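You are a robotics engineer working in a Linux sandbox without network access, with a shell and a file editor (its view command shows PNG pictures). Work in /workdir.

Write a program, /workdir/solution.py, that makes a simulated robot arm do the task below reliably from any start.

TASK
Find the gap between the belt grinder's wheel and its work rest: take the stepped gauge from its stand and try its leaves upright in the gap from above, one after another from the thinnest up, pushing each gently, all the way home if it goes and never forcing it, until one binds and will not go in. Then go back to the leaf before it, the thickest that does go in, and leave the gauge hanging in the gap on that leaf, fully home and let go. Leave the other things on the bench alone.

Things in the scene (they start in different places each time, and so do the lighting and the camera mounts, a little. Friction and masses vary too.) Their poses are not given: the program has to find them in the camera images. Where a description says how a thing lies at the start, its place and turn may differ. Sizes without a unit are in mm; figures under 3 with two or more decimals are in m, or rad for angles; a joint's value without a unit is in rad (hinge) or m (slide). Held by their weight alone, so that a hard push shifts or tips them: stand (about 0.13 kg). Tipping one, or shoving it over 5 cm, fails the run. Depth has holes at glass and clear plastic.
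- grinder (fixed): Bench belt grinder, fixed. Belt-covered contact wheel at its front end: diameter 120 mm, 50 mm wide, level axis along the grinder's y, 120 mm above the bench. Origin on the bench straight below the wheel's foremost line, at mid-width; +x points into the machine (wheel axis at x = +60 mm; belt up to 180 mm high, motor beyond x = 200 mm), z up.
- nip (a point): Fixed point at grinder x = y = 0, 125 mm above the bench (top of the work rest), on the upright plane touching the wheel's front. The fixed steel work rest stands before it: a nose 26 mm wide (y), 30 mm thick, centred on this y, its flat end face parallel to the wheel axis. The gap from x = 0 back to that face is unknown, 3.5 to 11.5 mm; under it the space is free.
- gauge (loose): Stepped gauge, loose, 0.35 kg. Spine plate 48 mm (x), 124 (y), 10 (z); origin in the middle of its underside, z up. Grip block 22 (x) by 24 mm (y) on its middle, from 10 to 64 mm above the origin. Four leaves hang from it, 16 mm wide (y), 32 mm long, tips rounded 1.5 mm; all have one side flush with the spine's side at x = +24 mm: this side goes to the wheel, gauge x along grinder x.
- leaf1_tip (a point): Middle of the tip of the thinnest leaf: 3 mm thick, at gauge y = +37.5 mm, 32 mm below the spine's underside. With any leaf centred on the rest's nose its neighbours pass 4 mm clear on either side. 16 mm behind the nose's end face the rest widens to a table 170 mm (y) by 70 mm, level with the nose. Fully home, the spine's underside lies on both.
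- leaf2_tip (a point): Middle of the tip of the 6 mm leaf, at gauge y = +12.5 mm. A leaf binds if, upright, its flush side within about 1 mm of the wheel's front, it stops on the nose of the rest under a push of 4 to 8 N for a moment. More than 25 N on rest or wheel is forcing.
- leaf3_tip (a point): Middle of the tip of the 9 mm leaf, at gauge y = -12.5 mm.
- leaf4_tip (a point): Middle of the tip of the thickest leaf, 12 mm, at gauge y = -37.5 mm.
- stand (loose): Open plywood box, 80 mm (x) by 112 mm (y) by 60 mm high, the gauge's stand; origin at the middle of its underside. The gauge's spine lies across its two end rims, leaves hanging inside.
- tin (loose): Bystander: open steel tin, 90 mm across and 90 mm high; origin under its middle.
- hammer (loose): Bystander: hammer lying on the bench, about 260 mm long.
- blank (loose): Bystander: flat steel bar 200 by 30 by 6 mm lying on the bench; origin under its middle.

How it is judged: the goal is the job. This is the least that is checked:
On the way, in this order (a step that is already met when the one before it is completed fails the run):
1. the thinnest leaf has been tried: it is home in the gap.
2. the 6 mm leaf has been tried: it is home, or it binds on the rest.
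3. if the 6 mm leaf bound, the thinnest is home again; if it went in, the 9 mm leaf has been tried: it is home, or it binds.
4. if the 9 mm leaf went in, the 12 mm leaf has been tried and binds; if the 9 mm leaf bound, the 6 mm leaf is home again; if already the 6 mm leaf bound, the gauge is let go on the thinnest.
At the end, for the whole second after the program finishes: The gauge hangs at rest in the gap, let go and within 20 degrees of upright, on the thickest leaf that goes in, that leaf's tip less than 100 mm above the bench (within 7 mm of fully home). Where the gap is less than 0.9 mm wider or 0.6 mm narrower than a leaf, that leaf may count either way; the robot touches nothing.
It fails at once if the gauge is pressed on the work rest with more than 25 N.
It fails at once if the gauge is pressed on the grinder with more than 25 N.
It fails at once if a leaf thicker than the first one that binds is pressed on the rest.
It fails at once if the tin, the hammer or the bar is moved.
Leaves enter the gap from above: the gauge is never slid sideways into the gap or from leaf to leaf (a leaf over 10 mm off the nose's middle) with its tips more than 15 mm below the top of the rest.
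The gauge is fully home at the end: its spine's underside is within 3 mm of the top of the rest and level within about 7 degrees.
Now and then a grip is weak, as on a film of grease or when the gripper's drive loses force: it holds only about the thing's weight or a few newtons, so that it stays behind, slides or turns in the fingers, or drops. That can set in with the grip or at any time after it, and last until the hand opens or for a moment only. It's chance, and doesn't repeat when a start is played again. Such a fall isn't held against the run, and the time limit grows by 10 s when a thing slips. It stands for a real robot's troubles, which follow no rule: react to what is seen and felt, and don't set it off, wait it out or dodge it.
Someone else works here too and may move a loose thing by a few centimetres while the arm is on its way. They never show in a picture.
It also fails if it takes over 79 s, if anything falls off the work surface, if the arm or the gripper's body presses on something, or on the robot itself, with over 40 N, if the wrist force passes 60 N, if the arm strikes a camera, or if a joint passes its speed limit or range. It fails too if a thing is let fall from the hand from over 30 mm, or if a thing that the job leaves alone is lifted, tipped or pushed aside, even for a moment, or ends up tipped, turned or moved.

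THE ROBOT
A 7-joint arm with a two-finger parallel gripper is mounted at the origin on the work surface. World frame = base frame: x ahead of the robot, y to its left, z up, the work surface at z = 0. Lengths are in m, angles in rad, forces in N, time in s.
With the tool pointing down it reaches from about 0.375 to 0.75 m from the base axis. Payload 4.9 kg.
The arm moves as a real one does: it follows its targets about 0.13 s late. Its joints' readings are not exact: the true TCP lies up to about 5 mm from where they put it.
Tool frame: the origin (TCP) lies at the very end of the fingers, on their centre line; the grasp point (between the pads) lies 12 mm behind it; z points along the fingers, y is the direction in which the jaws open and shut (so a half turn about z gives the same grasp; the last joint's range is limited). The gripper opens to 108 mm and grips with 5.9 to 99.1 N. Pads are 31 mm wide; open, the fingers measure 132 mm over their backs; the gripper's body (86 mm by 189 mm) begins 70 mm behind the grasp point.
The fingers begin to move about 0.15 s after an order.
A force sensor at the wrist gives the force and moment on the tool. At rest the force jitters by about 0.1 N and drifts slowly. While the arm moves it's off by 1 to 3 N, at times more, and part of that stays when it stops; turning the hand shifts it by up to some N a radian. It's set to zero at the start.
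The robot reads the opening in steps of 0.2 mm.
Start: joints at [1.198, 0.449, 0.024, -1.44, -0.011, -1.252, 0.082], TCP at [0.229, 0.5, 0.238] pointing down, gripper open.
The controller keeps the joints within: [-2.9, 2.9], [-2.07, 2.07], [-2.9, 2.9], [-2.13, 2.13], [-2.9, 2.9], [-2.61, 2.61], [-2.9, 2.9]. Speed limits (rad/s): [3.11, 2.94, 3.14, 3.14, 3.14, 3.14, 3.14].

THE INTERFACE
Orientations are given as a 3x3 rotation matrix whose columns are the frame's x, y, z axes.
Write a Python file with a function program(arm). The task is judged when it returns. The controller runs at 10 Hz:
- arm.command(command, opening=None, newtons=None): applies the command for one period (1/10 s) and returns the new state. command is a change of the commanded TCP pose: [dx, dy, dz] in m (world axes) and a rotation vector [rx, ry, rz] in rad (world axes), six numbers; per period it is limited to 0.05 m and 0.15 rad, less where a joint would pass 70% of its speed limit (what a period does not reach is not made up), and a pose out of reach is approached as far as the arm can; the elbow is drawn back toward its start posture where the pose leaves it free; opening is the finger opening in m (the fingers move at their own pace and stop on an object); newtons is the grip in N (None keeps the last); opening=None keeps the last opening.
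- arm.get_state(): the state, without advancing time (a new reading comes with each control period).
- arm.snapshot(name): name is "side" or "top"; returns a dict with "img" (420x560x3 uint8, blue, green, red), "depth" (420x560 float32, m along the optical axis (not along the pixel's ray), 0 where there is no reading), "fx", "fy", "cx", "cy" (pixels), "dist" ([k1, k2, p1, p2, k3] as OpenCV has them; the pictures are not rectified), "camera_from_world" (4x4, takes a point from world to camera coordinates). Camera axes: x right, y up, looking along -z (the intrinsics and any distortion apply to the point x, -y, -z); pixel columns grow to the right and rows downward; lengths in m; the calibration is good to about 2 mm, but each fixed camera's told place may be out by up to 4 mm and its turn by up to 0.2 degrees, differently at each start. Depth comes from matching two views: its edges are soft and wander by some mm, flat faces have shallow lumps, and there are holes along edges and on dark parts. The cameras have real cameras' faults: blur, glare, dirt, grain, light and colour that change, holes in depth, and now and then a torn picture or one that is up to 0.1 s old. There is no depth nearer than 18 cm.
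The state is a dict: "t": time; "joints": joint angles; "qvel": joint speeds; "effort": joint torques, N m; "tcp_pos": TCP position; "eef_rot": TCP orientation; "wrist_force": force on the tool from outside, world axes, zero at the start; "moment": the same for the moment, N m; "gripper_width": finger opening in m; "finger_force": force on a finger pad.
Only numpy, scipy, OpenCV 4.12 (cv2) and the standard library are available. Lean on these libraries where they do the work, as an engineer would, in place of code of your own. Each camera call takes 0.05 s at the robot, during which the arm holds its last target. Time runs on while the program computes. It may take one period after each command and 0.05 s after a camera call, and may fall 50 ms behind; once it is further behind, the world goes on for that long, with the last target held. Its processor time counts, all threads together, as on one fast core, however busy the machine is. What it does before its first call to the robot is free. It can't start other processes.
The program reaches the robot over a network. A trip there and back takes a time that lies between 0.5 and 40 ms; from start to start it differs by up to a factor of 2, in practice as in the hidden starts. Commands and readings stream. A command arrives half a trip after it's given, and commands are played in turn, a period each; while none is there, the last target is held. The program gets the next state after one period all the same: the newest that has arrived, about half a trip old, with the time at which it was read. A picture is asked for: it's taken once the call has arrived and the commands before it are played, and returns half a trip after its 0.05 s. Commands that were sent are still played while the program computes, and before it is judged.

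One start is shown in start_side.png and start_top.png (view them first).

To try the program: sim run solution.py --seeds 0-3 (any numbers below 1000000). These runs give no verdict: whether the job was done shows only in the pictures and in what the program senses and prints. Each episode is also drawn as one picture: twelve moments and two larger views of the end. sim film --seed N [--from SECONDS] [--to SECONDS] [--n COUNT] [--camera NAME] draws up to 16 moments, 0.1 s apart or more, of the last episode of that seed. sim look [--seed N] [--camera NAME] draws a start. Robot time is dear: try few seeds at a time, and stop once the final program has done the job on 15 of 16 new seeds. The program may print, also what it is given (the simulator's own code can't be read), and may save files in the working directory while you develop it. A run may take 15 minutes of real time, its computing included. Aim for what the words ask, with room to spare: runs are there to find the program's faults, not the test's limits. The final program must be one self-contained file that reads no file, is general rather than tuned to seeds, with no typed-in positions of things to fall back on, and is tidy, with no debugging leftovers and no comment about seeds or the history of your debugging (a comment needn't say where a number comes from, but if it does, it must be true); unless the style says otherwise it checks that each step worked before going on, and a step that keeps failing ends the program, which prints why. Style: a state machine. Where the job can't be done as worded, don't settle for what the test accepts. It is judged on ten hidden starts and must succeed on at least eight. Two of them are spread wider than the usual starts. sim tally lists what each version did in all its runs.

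View /workdir/start_side.png

View /workdir/start_top.png

```bash
cd /workdir; ls -la; sim --help; sim run --help; sim film --help; sim look --help; nproc; python3 -c "import matplotlib; print(1)"
```

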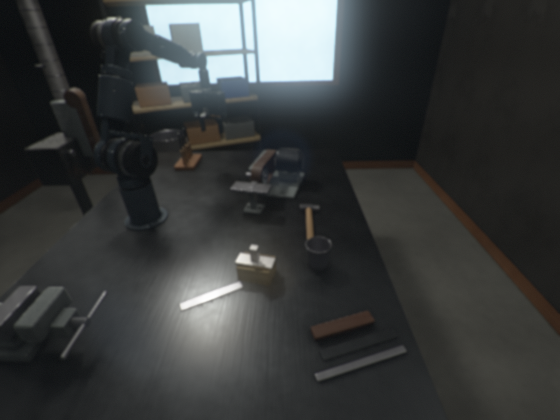

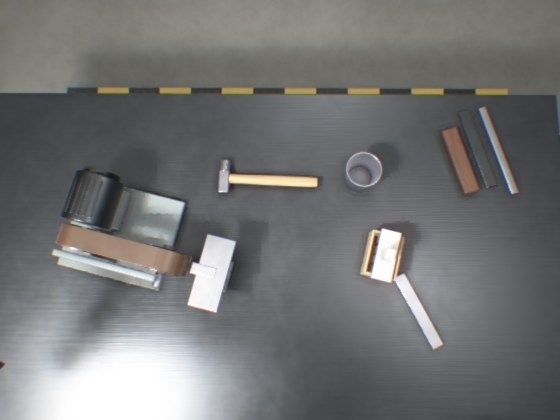

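```text
total 456
drwxr-xr-x  3 agent agent   4096 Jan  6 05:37 .
drwxr-xr-x 23 root  root    4096 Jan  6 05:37 ..
drwxr-xr-x  2 agent agent   4096 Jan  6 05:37 pics
-rw-r--r--  1 agent agent 249175 Jan  1  1970 start_side.png
-rw-r--r--  1 agent agent 203554 Jan  1  1970 start_top.png
usage: sim [-h] {run,look,film,tally} ...

positional arguments:
  {run,look,film,tally}

options:
  -h, --help            show this help message and exit
usage: sim run [-h] [--seeds SEEDS] [--film] program

positional arguments:
  program

options:
  -h, --help     show this help message and exit
  --seeds SEEDS
  --film
usage: sim film [-h] [--seed SEED] [--from START] [--to STOP] [--n N]
                [--camera CAMERA]

options:
  -h, --help       show this help message and exit
  --seed SEED
  --from START
  --to STOP
  --n N
  --camera CAMERA
usage: sim look [-h] [--seed SEED] [--camera CAMERA]

options:
  -h, --help       show this help message and exit
  --seed SEED
  --camera CAMERA
4
Traceback (most recent call last):
  File "<string>", line 1, in <module>
    import matplotlib; print(1)
    ^^^^^^^^^^^^^^^^^
ModuleNotFoundError: No module named 'matplotlib'
```

```bash
cd /workdir; mkdir -p data; cat > cap.py <<'E'
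import numpy as np, pickle, glob, os, time
def program(arm):
    s=arm.get_state()
    d={'state':s,'top':[arm.snapshot('top') for _ in range(6)],'side':[arm.snapshot('side') for _ in range(4)]}
    tag='%08d'%(abs(d['top'][0]['camera_from_world'][0,3])*1e8%1e8)
    pickle.dump(d,open('data/c_%s.pkl'%tag,'wb'))
    print('tag',tag, arm.get_state()['t'])
E
time sim run cap.py --seeds 0-7; ls data pics
```

```text
seed 0: ran (2.2 s)
  peaks (forces smoothed over 0.04 s; joint_speed as a share of its limit): {'wrist_N': 0.02, 'joint_speed': 0.0}
  printed:
    tag 12497220 0.8833
seed 1: ran (2.09 s)
  peaks (forces smoothed over 0.04 s; joint_speed as a share of its limit): {'wrist_N': 0.02, 'joint_speed': 0.0}
  printed:
    tag 10320440 0.7833
seed 2: ran (2.17 s)
  peaks (forces smoothed over 0.04 s; joint_speed as a share of its limit): {'wrist_N': 0.02, 'joint_speed': 0.0}
  printed:
    tag 13861352 0.85
seed 3: ran (2.2 s)
  peaks (forces smoothed over 0.04 s; joint_speed as a share of its limit): {'wrist_N': 0.02, 'joint_speed': 0.0}
  printed:
    tag 11445054 0.8833
seed 4: ran (2.2 s)
  peaks (forces smoothed over 0.04 s; joint_speed as a share of its limit): {'wrist_N': 0.02, 'joint_speed': 0.0}
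  printed:
    tag 11704564 0.8833
seed 5: ran (2.07 s)
  peaks (forces smoothed over 0.04 s; joint_speed as a share of its limit): {'wrist_N': 0.02, 'joint_speed': 0.0}
  printed:
    tag 11711521 0.7667
seed 6: ran (2.2 s)
  peaks (forces smoothed over 0.04 s; joint_speed as a share of its limit): {'wrist_N': 0.02, 'joint_speed': 0.0}
  printed:
    tag 13748880 0.8833
seed 7: ran (2.2 s)
  peaks (forces smoothed over 0.04 s; joint_speed as a share of its limit): {'wrist_N': 0.02, 'joint_speed': 0.0}
  printed:
    tag 12086708 0.8833
8 run
data:
c_10320440.pkl
c_11445054.pkl
c_11704564.pkl
c_11711521.pkl
c_12086708.pkl
c_12497220.pkl
c_13748880.pkl
c_13861352.pkl

pics:

real	0m11.123s
user	0m0.023s
sys	0m0.009s
```

```bash
cd /workdir; i=0; for t in 12497220 10320440 13861352 11445054 11704564 11711521 13748880 12086708; do mv data/c_$t.pkl data/s$i.pkl; i=$((i+1)); done
cat > v.py <<'E'
import pickle,numpy as np,cv2
np.set_printoptions(precision=4,suppress=True)
d=pickle.load(open('data/s0.pkl','rb'))
print(d['state'])
for c in('top','side'):
    s=d[c][0];print({k:v for k,v in s.items() if k not in('img','depth')});print(np.linalg.inv(s['camera_from_world']))
ims=[pickle.load(open(f'data/s{i}.pkl','rb'))['top'][0]['img'] for i in range(8)]
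cv2.imwrite('pics/all.png',np.vstack([np.hstack(ims[:3]),np.hstack(ims[3:6]),np.hstack(ims[6:]+[d['side'][0]['img']])]))
E
python3 v.py
```

View /workdir/pics/all.png

```text
{'t': 0.0, 'joints': array([ 1.1982,  0.4499,  0.0244, -1.4406, -0.0111, -1.2524,  0.0816]), 'qvel': array([-0.0023, -0.001 , -0.0016, -0.0003,  0.001 ,  0.0039,  0.0008]), 'effort': array([ -0.0201, -40.0483,  -2.0808,  14.7751,  -0.8751,  -0.0232,
         0.0167]), 'tcp_pos': array([0.2285, 0.5   , 0.238 ]), 'eef_rot': array([[ 0.4158,  0.9095, -0.0005],
       [ 0.9095, -0.4158, -0.001 ],
       [-0.0011, -0.    , -1.    ]]), 'wrist_force': array([0., 0., 0.]), 'moment': array([-0.0033, -0.0021, -0.005 ]), 'finger_force': 0.0, 'gripper_width': 0.107486}
{'fx': 472.15000000000003, 'fy': 472.15000000000003, 'cx': 279.5, 'cy': 209.5, 'dist': array([0., 0., 0., 0., 0.]), 'camera_from_world': array([[-0.0059, -1.    ,  0.0019, -0.125 ],
       [ 0.9833, -0.0054,  0.1821, -0.6337],
       [-0.1821,  0.0029,  0.9833, -1.1236],
       [ 0.    ,  0.    ,  0.    ,  1.    ]])}
[[-0.0059  0.9833 -0.1821  0.4177]
 [-1.     -0.0054  0.0029 -0.1251]
 [ 0.0019  0.1821  0.9833  1.2204]
 [ 0.      0.      0.      1.    ]]
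{'fx': 292.0, 'fy': 292.0, 'cx': 283.0, 'cy': 215.0, 'dist': array([-0.0309,  0.    ,  0.    ,  0.    ,  0.    ]), 'camera_from_world': array([[ 0.9992,  0.0385,  0.0097, -0.6247],
       [-0.0282,  0.5167,  0.8557, -0.0015],
       [ 0.028 , -0.8553,  0.5174, -1.3156],
       [ 0.    ,  0.    ,  0.    ,  1.    ]])}
[[ 0.9992 -0.0282  0.028   0.661 ]
 [ 0.0385  0.5167 -0.8553 -1.1004]
 [ 0.0097  0.8557  0.5174  0.688 ]
 [ 0.      0.      0.      1.    ]]
```

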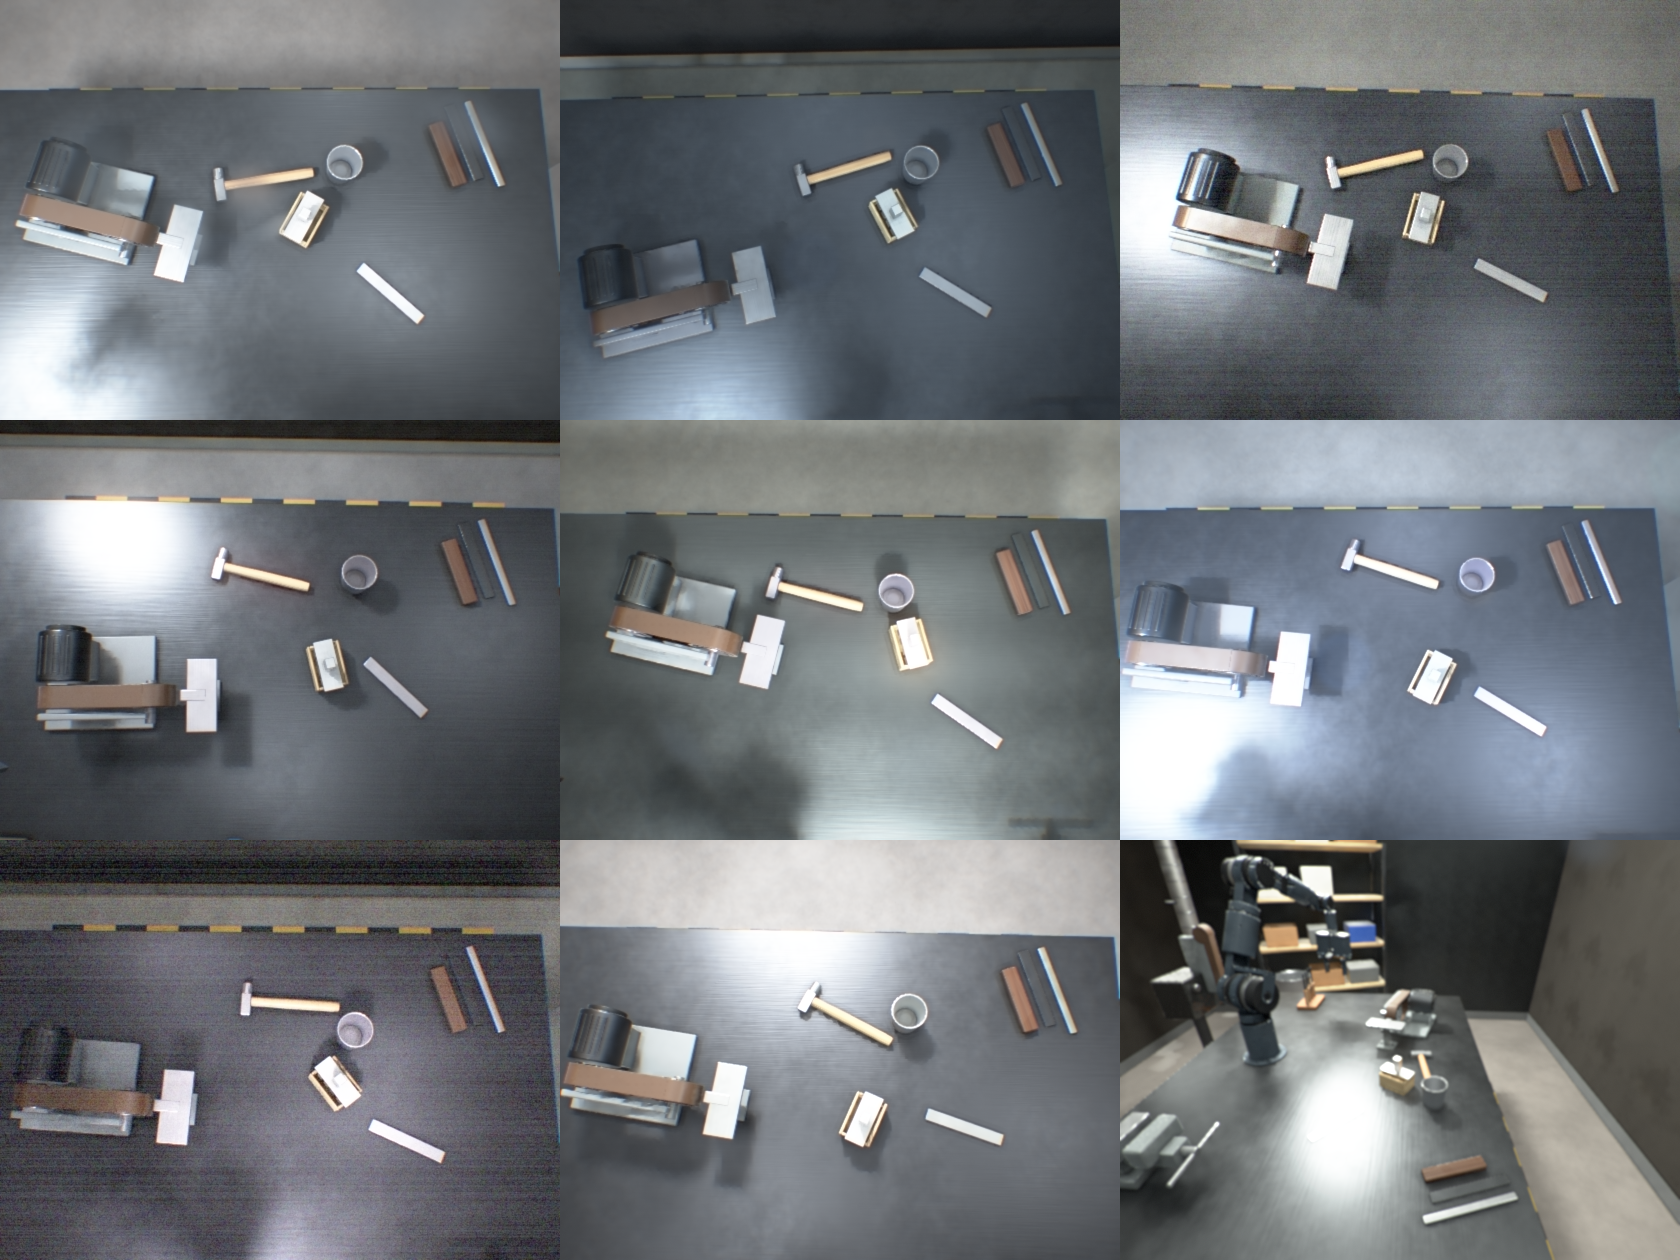

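```bash
cd /workdir; cat > lib.py <<'E'
import pickle,numpy as np,cv2
np.set_printoptions(precision=4,suppress=True,linewidth=200)
def cloud(s,depth=None):
    d=s['depth'] if depth is None else depth
    v,u=np.mgrid[:420,:560]
    K=np.array([[s['fx'],0,s['cx']],[0,s['fy'],s['cy']],[0,0,1]])
    n=cv2.undistortPoints(np.stack([u,v],-1).reshape(-1,1,2).astype(np.float32),K,s['dist']).reshape(420,560,2)
    P=np.stack([n[...,0]*d,-n[...,1]*d,-d],-1)
    T=np.linalg.inv(s['camera_from_world'])
    W=P@T[:3,:3].T+T[:3,3]; W[d==0]=np.nan
    return W
def proj(s,P):
    T=s['camera_from_world'];c=np.atleast_2d(P)@T[:3,:3].T+T[:3,3]
    K=np.array([[s['fx'],0,s['cx']],[0,s['fy'],s['cy']],[0,0,1]])
    return cv2.projectPoints(c*[1,-1,-1],np.zeros(3),np.zeros(3),K,s['dist'])[0].reshape(-1,2)
def col(z,lo,hi):
    c=cv2.applyColorMap(np.uint8(np.clip(np.nan_to_num((z-lo)/(hi-lo)),0,1)*255),cv2.COLORMAP_TURBO);c[np.isnan(z)]=0;return c
def crop(im,u,v,r,k):
    u,v=int(u),int(v);return cv2.resize(im[v-r:v+r,u-r:u+r],None,fx=k,fy=k,interpolation=cv2.INTER_NEAREST)
E
cat > v.py <<'E'
from lib import *
rows=[]
for i,g,r in[(0,(303,218),(170,240)),(1,(333,215),(185,285)),(3,(327,245),(195,275)),(6,(335,243),(168,265))]:
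    d=pickle.load(open(f'data/s{i}.pkl','rb'));s=d['top'][0]
    im=np.uint8(np.mean([x['img'] for x in d['top']],0));W=cloud(s)
    h=col(W[...,2],0,.19)
    rows.append(np.hstack([crop(im,*g,40,5),crop(h,*g,40,5),crop(im,*r,50,4),crop(h,*r,50,4)]))
    D=np.array([x['depth'] for x in d['top']]);print(np.median(D[:,300:350,200:260].std(0)),np.nanstd(W[300:350,200:260,2]),np.nanmean(W[300:350,200:260,2]),np.nanstd(cloud(s,np.median(D,0))[300:350,200:260,2]),W[g[1],g[0]],W[r[1],r[0]])
cv2.imwrite('pics/a.png',np.vstack(rows))
rows=[]
for i,g in[(0,(303,218)),(1,(333,215)),(3,(327,245)),(6,(335,243))]:
    d=pickle.load(open(f'data/s{i}.pkl','rb'));s=d['side'][0]
    p=cloud(d['top'][0])[g[1],g[0]];u=proj(s,p)[0];r=proj(s,[.52,.13,.12])[0]
    im=np.uint8(np.mean([x['img'] for x in d['side']],0));h=col(cloud(s)[...,2],0,.19)
    rows.append(np.hstack([crop(im,*u,40,5),crop(h,*u,40,5),crop(im,*r,50,4),crop(h,*r,50,4)]))
cv2.imwrite('pics/b.png',np.vstack(rows))
E
python3 v.py
```

View /workdir/pics/a.png

View /workdir/pics/b.png

```text
0.0023097736 0.003559989427054028 0.0009611050538893559 0.0022175533424545254 [ 0.6019 -0.1842  0.1135] [0.5497 0.1272 0.1252]
0.002397466 0.029811731117437616 0.009640707993116178 0.053332592025773104 [ 0.6081 -0.2476  0.0974] [0.444 0.11  0.119]
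0.0024320902 0.0278693971646655 0.012006158429400051 0.06544386498906926 [ 0.521  -0.2178  0.1098] [0.4418 0.0927 0.1328]
0.0023549767 0.003113153085912539 0.0008325437953909659 0.001865966173894 [ 0.5502 -0.2649  0.0966] [0.4912 0.1292 0.1252]
```

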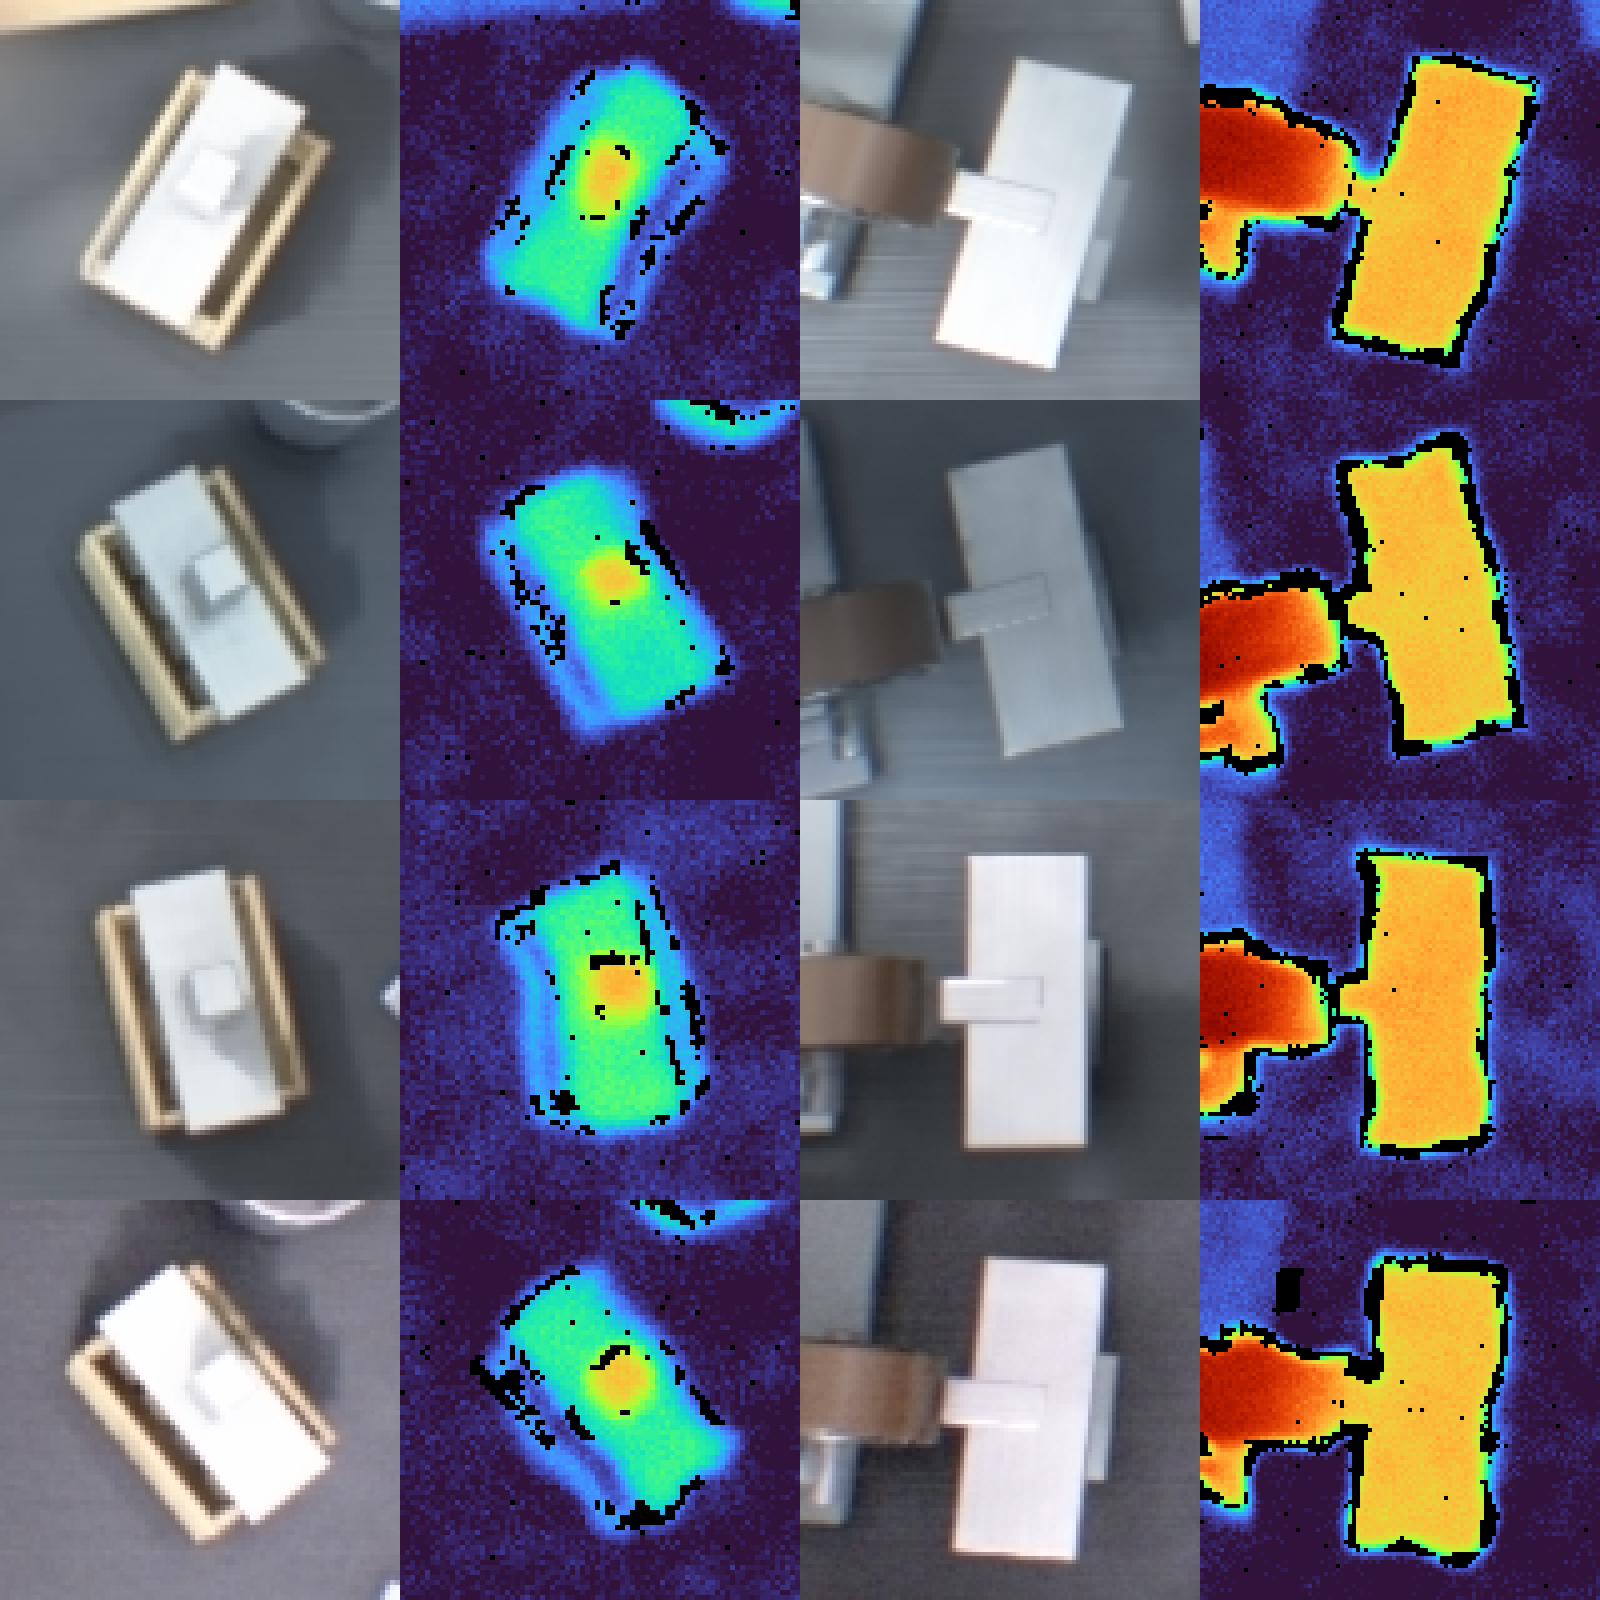

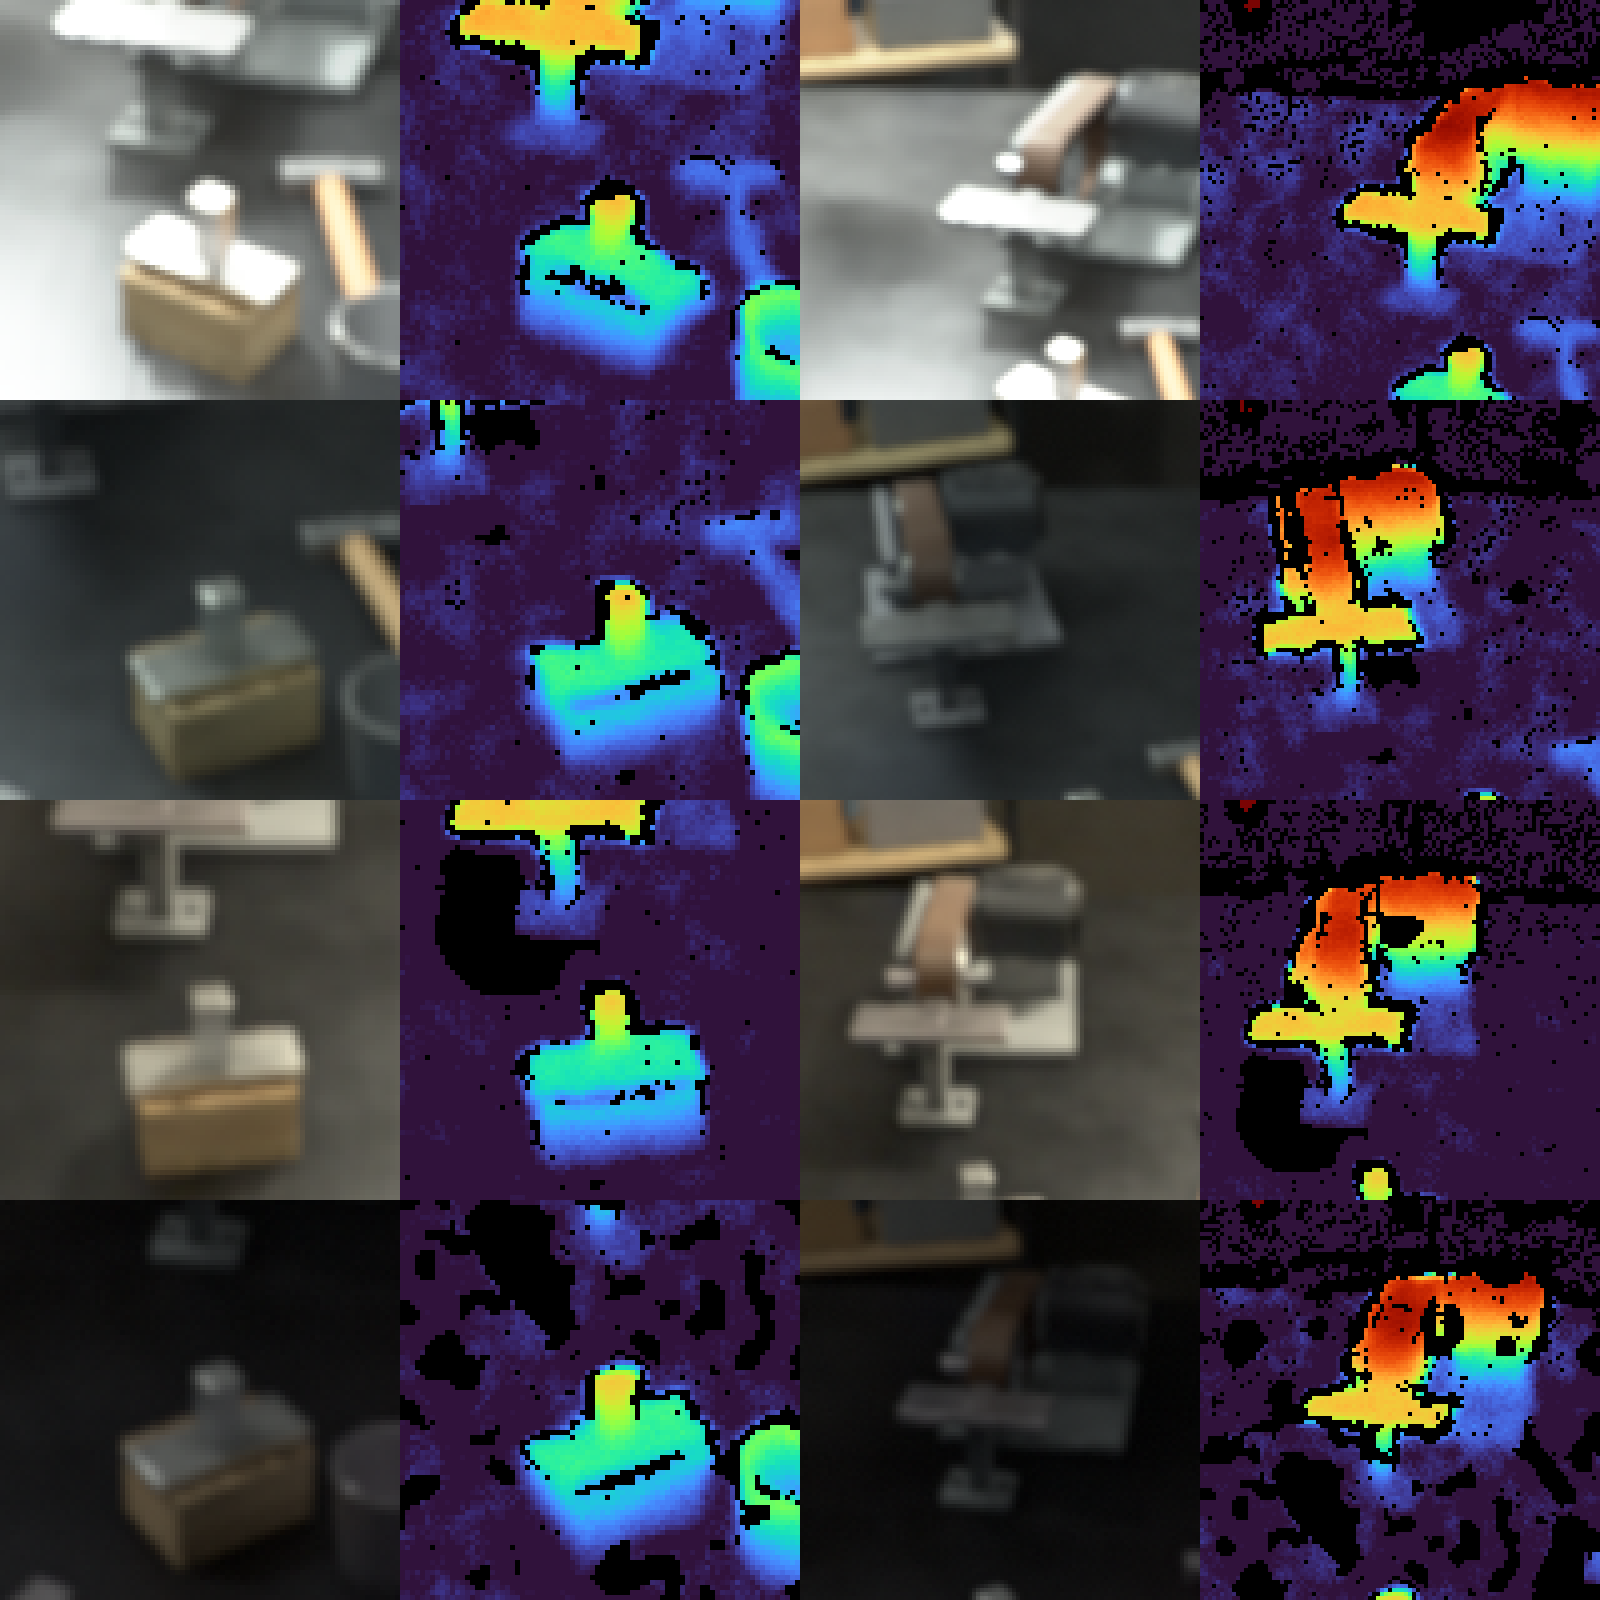

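```bash
cd /workdir; cat > per.py <<'E'
import cv2
import numpy as np
from scipy import ndimage, optimize
from scipy.spatial.transform import Rotation

MM = 1e-3
REST_TOP = 125 * MM
STAND_TOP = 60 * MM

def turn(yaw):
    return Rotation.from_euler("z", yaw).as_matrix()

class View:
    """The median of a few pictures from one camera, with a world point for each pixel."""

    def __init__(self, shots):
        shot = shots[0]
        self.matrix = np.array([[shot["fx"], 0, shot["cx"]], [0, shot["fy"], shot["cy"]], [0, 0, 1]])
        self.dist = np.asarray(shot["dist"], float)
        self.from_world = np.diag([1, -1, -1, 1]) @ shot["camera_from_world"]
        self.image = np.sort([s["img"] for s in shots], axis=0)[len(shots) // 2].astype(np.float32)
        depths = np.sort([s["depth"] for s in shots], axis=0)
        middle = len(shots) - 1 - (depths > 0).sum(axis=0) // 2
        depth = np.take_along_axis(depths, middle[None], axis=0)[0]
        rows, cols = np.nonzero(depth)
        pixels = np.column_stack([cols, rows]).astype(np.float32)[:, None]
        rays = cv2.undistortPoints(pixels, self.matrix, self.dist)[:, 0]
        local = np.column_stack([rays, np.ones(len(rays))]) * depth[rows, cols, None]
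        self.points = (local - self.from_world[:3, 3]) @ self.from_world[:3, :3]
        x, y, z = self.points.T
        bench = (abs(z) < 15 * MM) & (abs(np.hypot(x, y) - 0.55) < 0.2)
        self.points[:, 2] -= np.median(z[bench])

    def pixels(self, points):
        local = points @ self.from_world[:3, :3].T + self.from_world[:3, 3]
        return cv2.projectPoints(local, np.zeros(3), np.zeros(3), self.matrix, self.dist)[0][:, 0]

CELL = 4 * MM
MAP_LOW = np.array([0.15, -0.7])
MAP_SHAPE = (200, 350)

def height_map(view):
    cells = np.round((view.points[:, :2] - MAP_LOW) / CELL).astype(int)
    keep = ((cells >= 0) & (cells < MAP_SHAPE)).all(axis=1) & (view.points[:, 2] < 0.2)
    heights = np.full(MAP_SHAPE, -1.0)
    np.maximum.at(heights, tuple(cells[keep].T), view.points[keep, 2])
    return heights

# (x range, y range, height, weight)
REST_SHAPE = [((-60, 45), (-110, 110), 0, 1), ((-35, 35), (-85, 85), 125, 1), ((100, 140), (-22, 22), 178, 3)]
GAUGE_SHAPE = [((-60, 60), (-80, 80), 0, 1), ((-44, 44), (-64, 64), 0, 0), ((-24, 24), (-62, 62), 70, 1),
               ((-17, 17), (-18, 18), 0, 0), ((-10, 10), (-11, 11), 118, 5)]

def match_shape(heights, shape, yaws):
    reach = int(max(np.hypot(np.abs(xs).max(), np.abs(ys).max()) for xs, ys, _, _ in shape) * MM / CELL)
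    grid = np.mgrid[-reach:reach + 1, -reach:reach + 1] * CELL / MM
    levels = {h for _, _, h, _ in shape}
    seen = {h: np.where(heights < -0.5, 0.4, abs(heights / MM - h) < 14).astype(np.float32) for h in levels}
    best = (0, None)
    for yaw in yaws:
        x, y = np.tensordot(turn(-yaw)[:2, :2], grid, 1)
        level, weight = np.zeros_like(x), np.zeros_like(x)
        for xs, ys, h, w in shape:
            inside = (x >= xs[0]) & (x <= xs[1]) & (y >= ys[0]) & (y <= ys[1])
            level[inside], weight[inside] = h, w
        score = sum(cv2.filter2D(seen[h], -1, (level == h) * weight / weight.sum()) for h in levels)
        cell = np.unravel_index(score.argmax(), score.shape)
        if score[cell] > best[0]:
            best = (score[cell], np.append(MAP_LOW + CELL * np.array(cell), yaw))
    return best

def fit_outline(view, pose, size, height):
    """Refine (x, y, yaw) of a level rectangle on the edges in the colour picture."""
    along = np.linspace(-0.85, 0.85, 24)
    ones = np.ones_like(along)
    edge = np.vstack([np.column_stack(c) for c in ((ones, along), (-ones, along), (along, ones), (along, -ones))])
    normal = np.trunc(edge)
    edge = edge * np.array(size) / 2
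    probes = np.vstack([edge - 1.5 * MM * normal, edge + 1.5 * MM * normal])
    blue = cv2.GaussianBlur(view.image[..., 0] + view.image[..., 1], (0, 0), 0.6)

    def cost(p):
        xy = probes @ turn(p[2])[:2, :2].T + p[:2]
        uv = view.pixels(np.column_stack([xy, np.full(len(xy), height)]))
        inner, outer = ndimage.map_coordinates(blue, uv.T[::-1], order=1).reshape(2, -1)
        return -np.sqrt(abs((inner - outer).reshape(-1, 4).mean(axis=1)) + 4).mean()

    step = np.array([2.5 * MM, 2.5 * MM, 0.035])
    offsets = np.mgrid[-2:3, -2:3, -3:4].reshape(3, -1).T
    start = min(offsets, key=lambda o: cost(pose + o * step))
    fit = optimize.minimize(lambda o: cost(pose + o * step), start, method="Nelder-Mead",
                            options={"initial_simplex": start + np.vstack([np.zeros(3), np.eye(3) / 2]), "xatol": 0.01, "fatol": 1})
    return pose + fit.x * step
E
cat > v.py <<'E'
from lib import *
from per import *
import time
cv2.setNumThreads(1)
t=[]
for i in range(8):
    d=pickle.load(open(f'data/s{i}.pkl','rb'))
    for k in (0,3):
      t0=time.process_time();v=View(d['top'][k:k+3]);h=height_map(v);t1=time.process_time()
      for sh,ya,size,z in((REST_SHAPE,np.arange(0,6.28,.1),(.07,.17),.125),(GAUGE_SHAPE,np.arange(0,3.14,.1),(.048,.124),.07)):
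        t2=time.process_time();sc,p=match_shape(h,sh,ya);t3=time.process_time();q=fit_outline(v,p,size,z)
        print(i,round(sc,2),p,q,np.array([t1-t0,t3-t2,time.process_time()-t3]))
        if k: continue
        c=np.array([[1,1],[1,-1],[-1,-1],[-1,1]])*np.array(size)/2@turn(q[2])[:2,:2].T+q[:2]
        uv=v.pixels(np.c_[c,[z]*4]);m=uv.mean(0).astype(int);im=crop(np.uint8(v.image),*m,50,4)
        cv2.polylines(im,[np.int32(((uv-m+50.5)*4-.5)*16)],True,(0,0,255),1,cv2.LINE_AA,4);t.append(im)
cv2.imwrite('pics/a.png',np.vstack([np.hstack(t[i:i+4]) for i in range(0,16,4)]))
E
python3 v.py
```

View /workdir/pics/a.png

```text
0 0.86 [0.546 0.108 1.3  ] [0.5441 0.1077 1.3255] [0.1348 0.9519 0.0196]
0 0.86 [ 0.618 -0.188  1.   ] [ 0.6128 -0.1872  1.0625] [0.1348 0.2667 0.0181]
0 0.85 [0.546 0.108 1.3  ] [0.5441 0.1077 1.3255] [0.1026 0.9474 0.0197]
0 0.86 [ 0.618 -0.188  1.   ] [ 0.6128 -0.1872  1.0625] [0.1026 0.2747 0.0181]
1 0.85 [0.442 0.092 1.8  ] [0.4461 0.0897 1.7914] [0.1031 0.9703 0.0199]
1 0.86 [ 0.618 -0.256  2.   ] [ 0.6182 -0.2535  2.0147] [0.1031 0.2718 0.0193]
1 0.85 [0.442 0.092 1.8  ] [0.4461 0.0897 1.7913] [0.0992 0.9467 0.0194]
1 0.87 [ 0.622 -0.256  2.   ] [ 0.6181 -0.2535  2.0146] [0.0992 0.2686 0.0192]
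2 0.83 [0.514 0.04  1.3  ] [0.5211 0.0377 1.3652] [0.0921 0.9426 0.0205]
2 0.85 [ 0.618 -0.188  1.3  ] [ 0.6167 -0.1886  1.3143] [0.0921 0.2697 0.0186]
2 0.83 [0.514 0.036 1.3  ] [0.5212 0.0377 1.3653] [0.0965 0.9396 0.0192]
2 0.85 [ 0.618 -0.188  1.3  ] [ 0.6166 -0.1886  1.3136] [0.0965 0.267  0.0183]
3 0.84 [0.442 0.084 1.6  ] [0.4438 0.0796 1.612 ] [0.095  0.9282 0.0205]
3 0.86 [ 0.526 -0.224  1.7  ] [ 0.5259 -0.223   1.813 ] [0.095  0.2716 0.0201]
3 0.84 [0.442 0.08  1.6  ] [0.4438 0.0796 1.6118] [0.1001 0.9455 0.0196]
3 0.87 [ 0.526 -0.224  1.7  ] [ 0.5259 -0.2231  1.8116] [0.1001 0.2716 0.0211]
4 0.83 [0.574 0.076 1.4  ] [0.5684 0.0758 1.3542] [0.095  0.9426 0.0197]
4 0.83 [ 0.602 -0.292  1.8  ] [ 0.6022 -0.2919  1.8255] [0.095  0.2675 0.0187]
4 0.83 [0.566 0.076 1.3  ] [0.5684 0.0758 1.354 ] [0.0872 0.9395 0.0198]
4 0.83 [ 0.602 -0.296  1.9  ] [ 0.6021 -0.2919  1.8241] [0.0872 0.2688 0.019 ]
5 0.86 [0.526 0.136 1.5  ] [0.5234 0.1335 1.4579] [0.0874 0.9323 0.0192]
5 0.85 [ 0.506 -0.204  1.1  ] [ 0.5036 -0.2044  1.0917] [0.0874 0.2666 0.0188]
5 0.86 [0.526 0.136 1.5  ] [0.5234 0.1334 1.4578] [0.0919 0.9246 0.0191]
5 0.85 [ 0.506 -0.204  1.1  ] [ 0.5036 -0.2043  1.0919] [0.0919 0.2677 0.0192]
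6 0.86 [0.49  0.116 1.5  ] [0.4887 0.1127 1.5091] [0.1043 0.947  0.0185]
6 0.87 [ 0.558 -0.276  2.3  ] [ 0.5573 -0.2728  2.2383] [0.1043 0.275  0.0191]
6 0.87 [0.486 0.116 1.5  ] [0.4887 0.1127 1.509 ] [0.0914 0.9241 0.0182]
6 0.85 [ 0.558 -0.276  2.2  ] [ 0.5574 -0.2729  2.2345] [0.0914 0.2614 0.0183]
7 0.85 [0.486 0.164 1.4  ] [0.491  0.1595 1.4382] [0.0943 0.9211 0.0178]
7 0.87 [ 0.458 -0.168  1.2  ] [ 0.4589 -0.1673  1.1691] [0.0943 0.2592 0.019 ]
7 0.85 [0.486 0.164 1.4  ] [0.491  0.1595 1.438 ] [0.0968 0.9303 0.0178]
7 0.86 [ 0.462 -0.168  1.2  ] [ 0.4589 -0.1673  1.1692] [0.0968 0.2611 0.0192]
```

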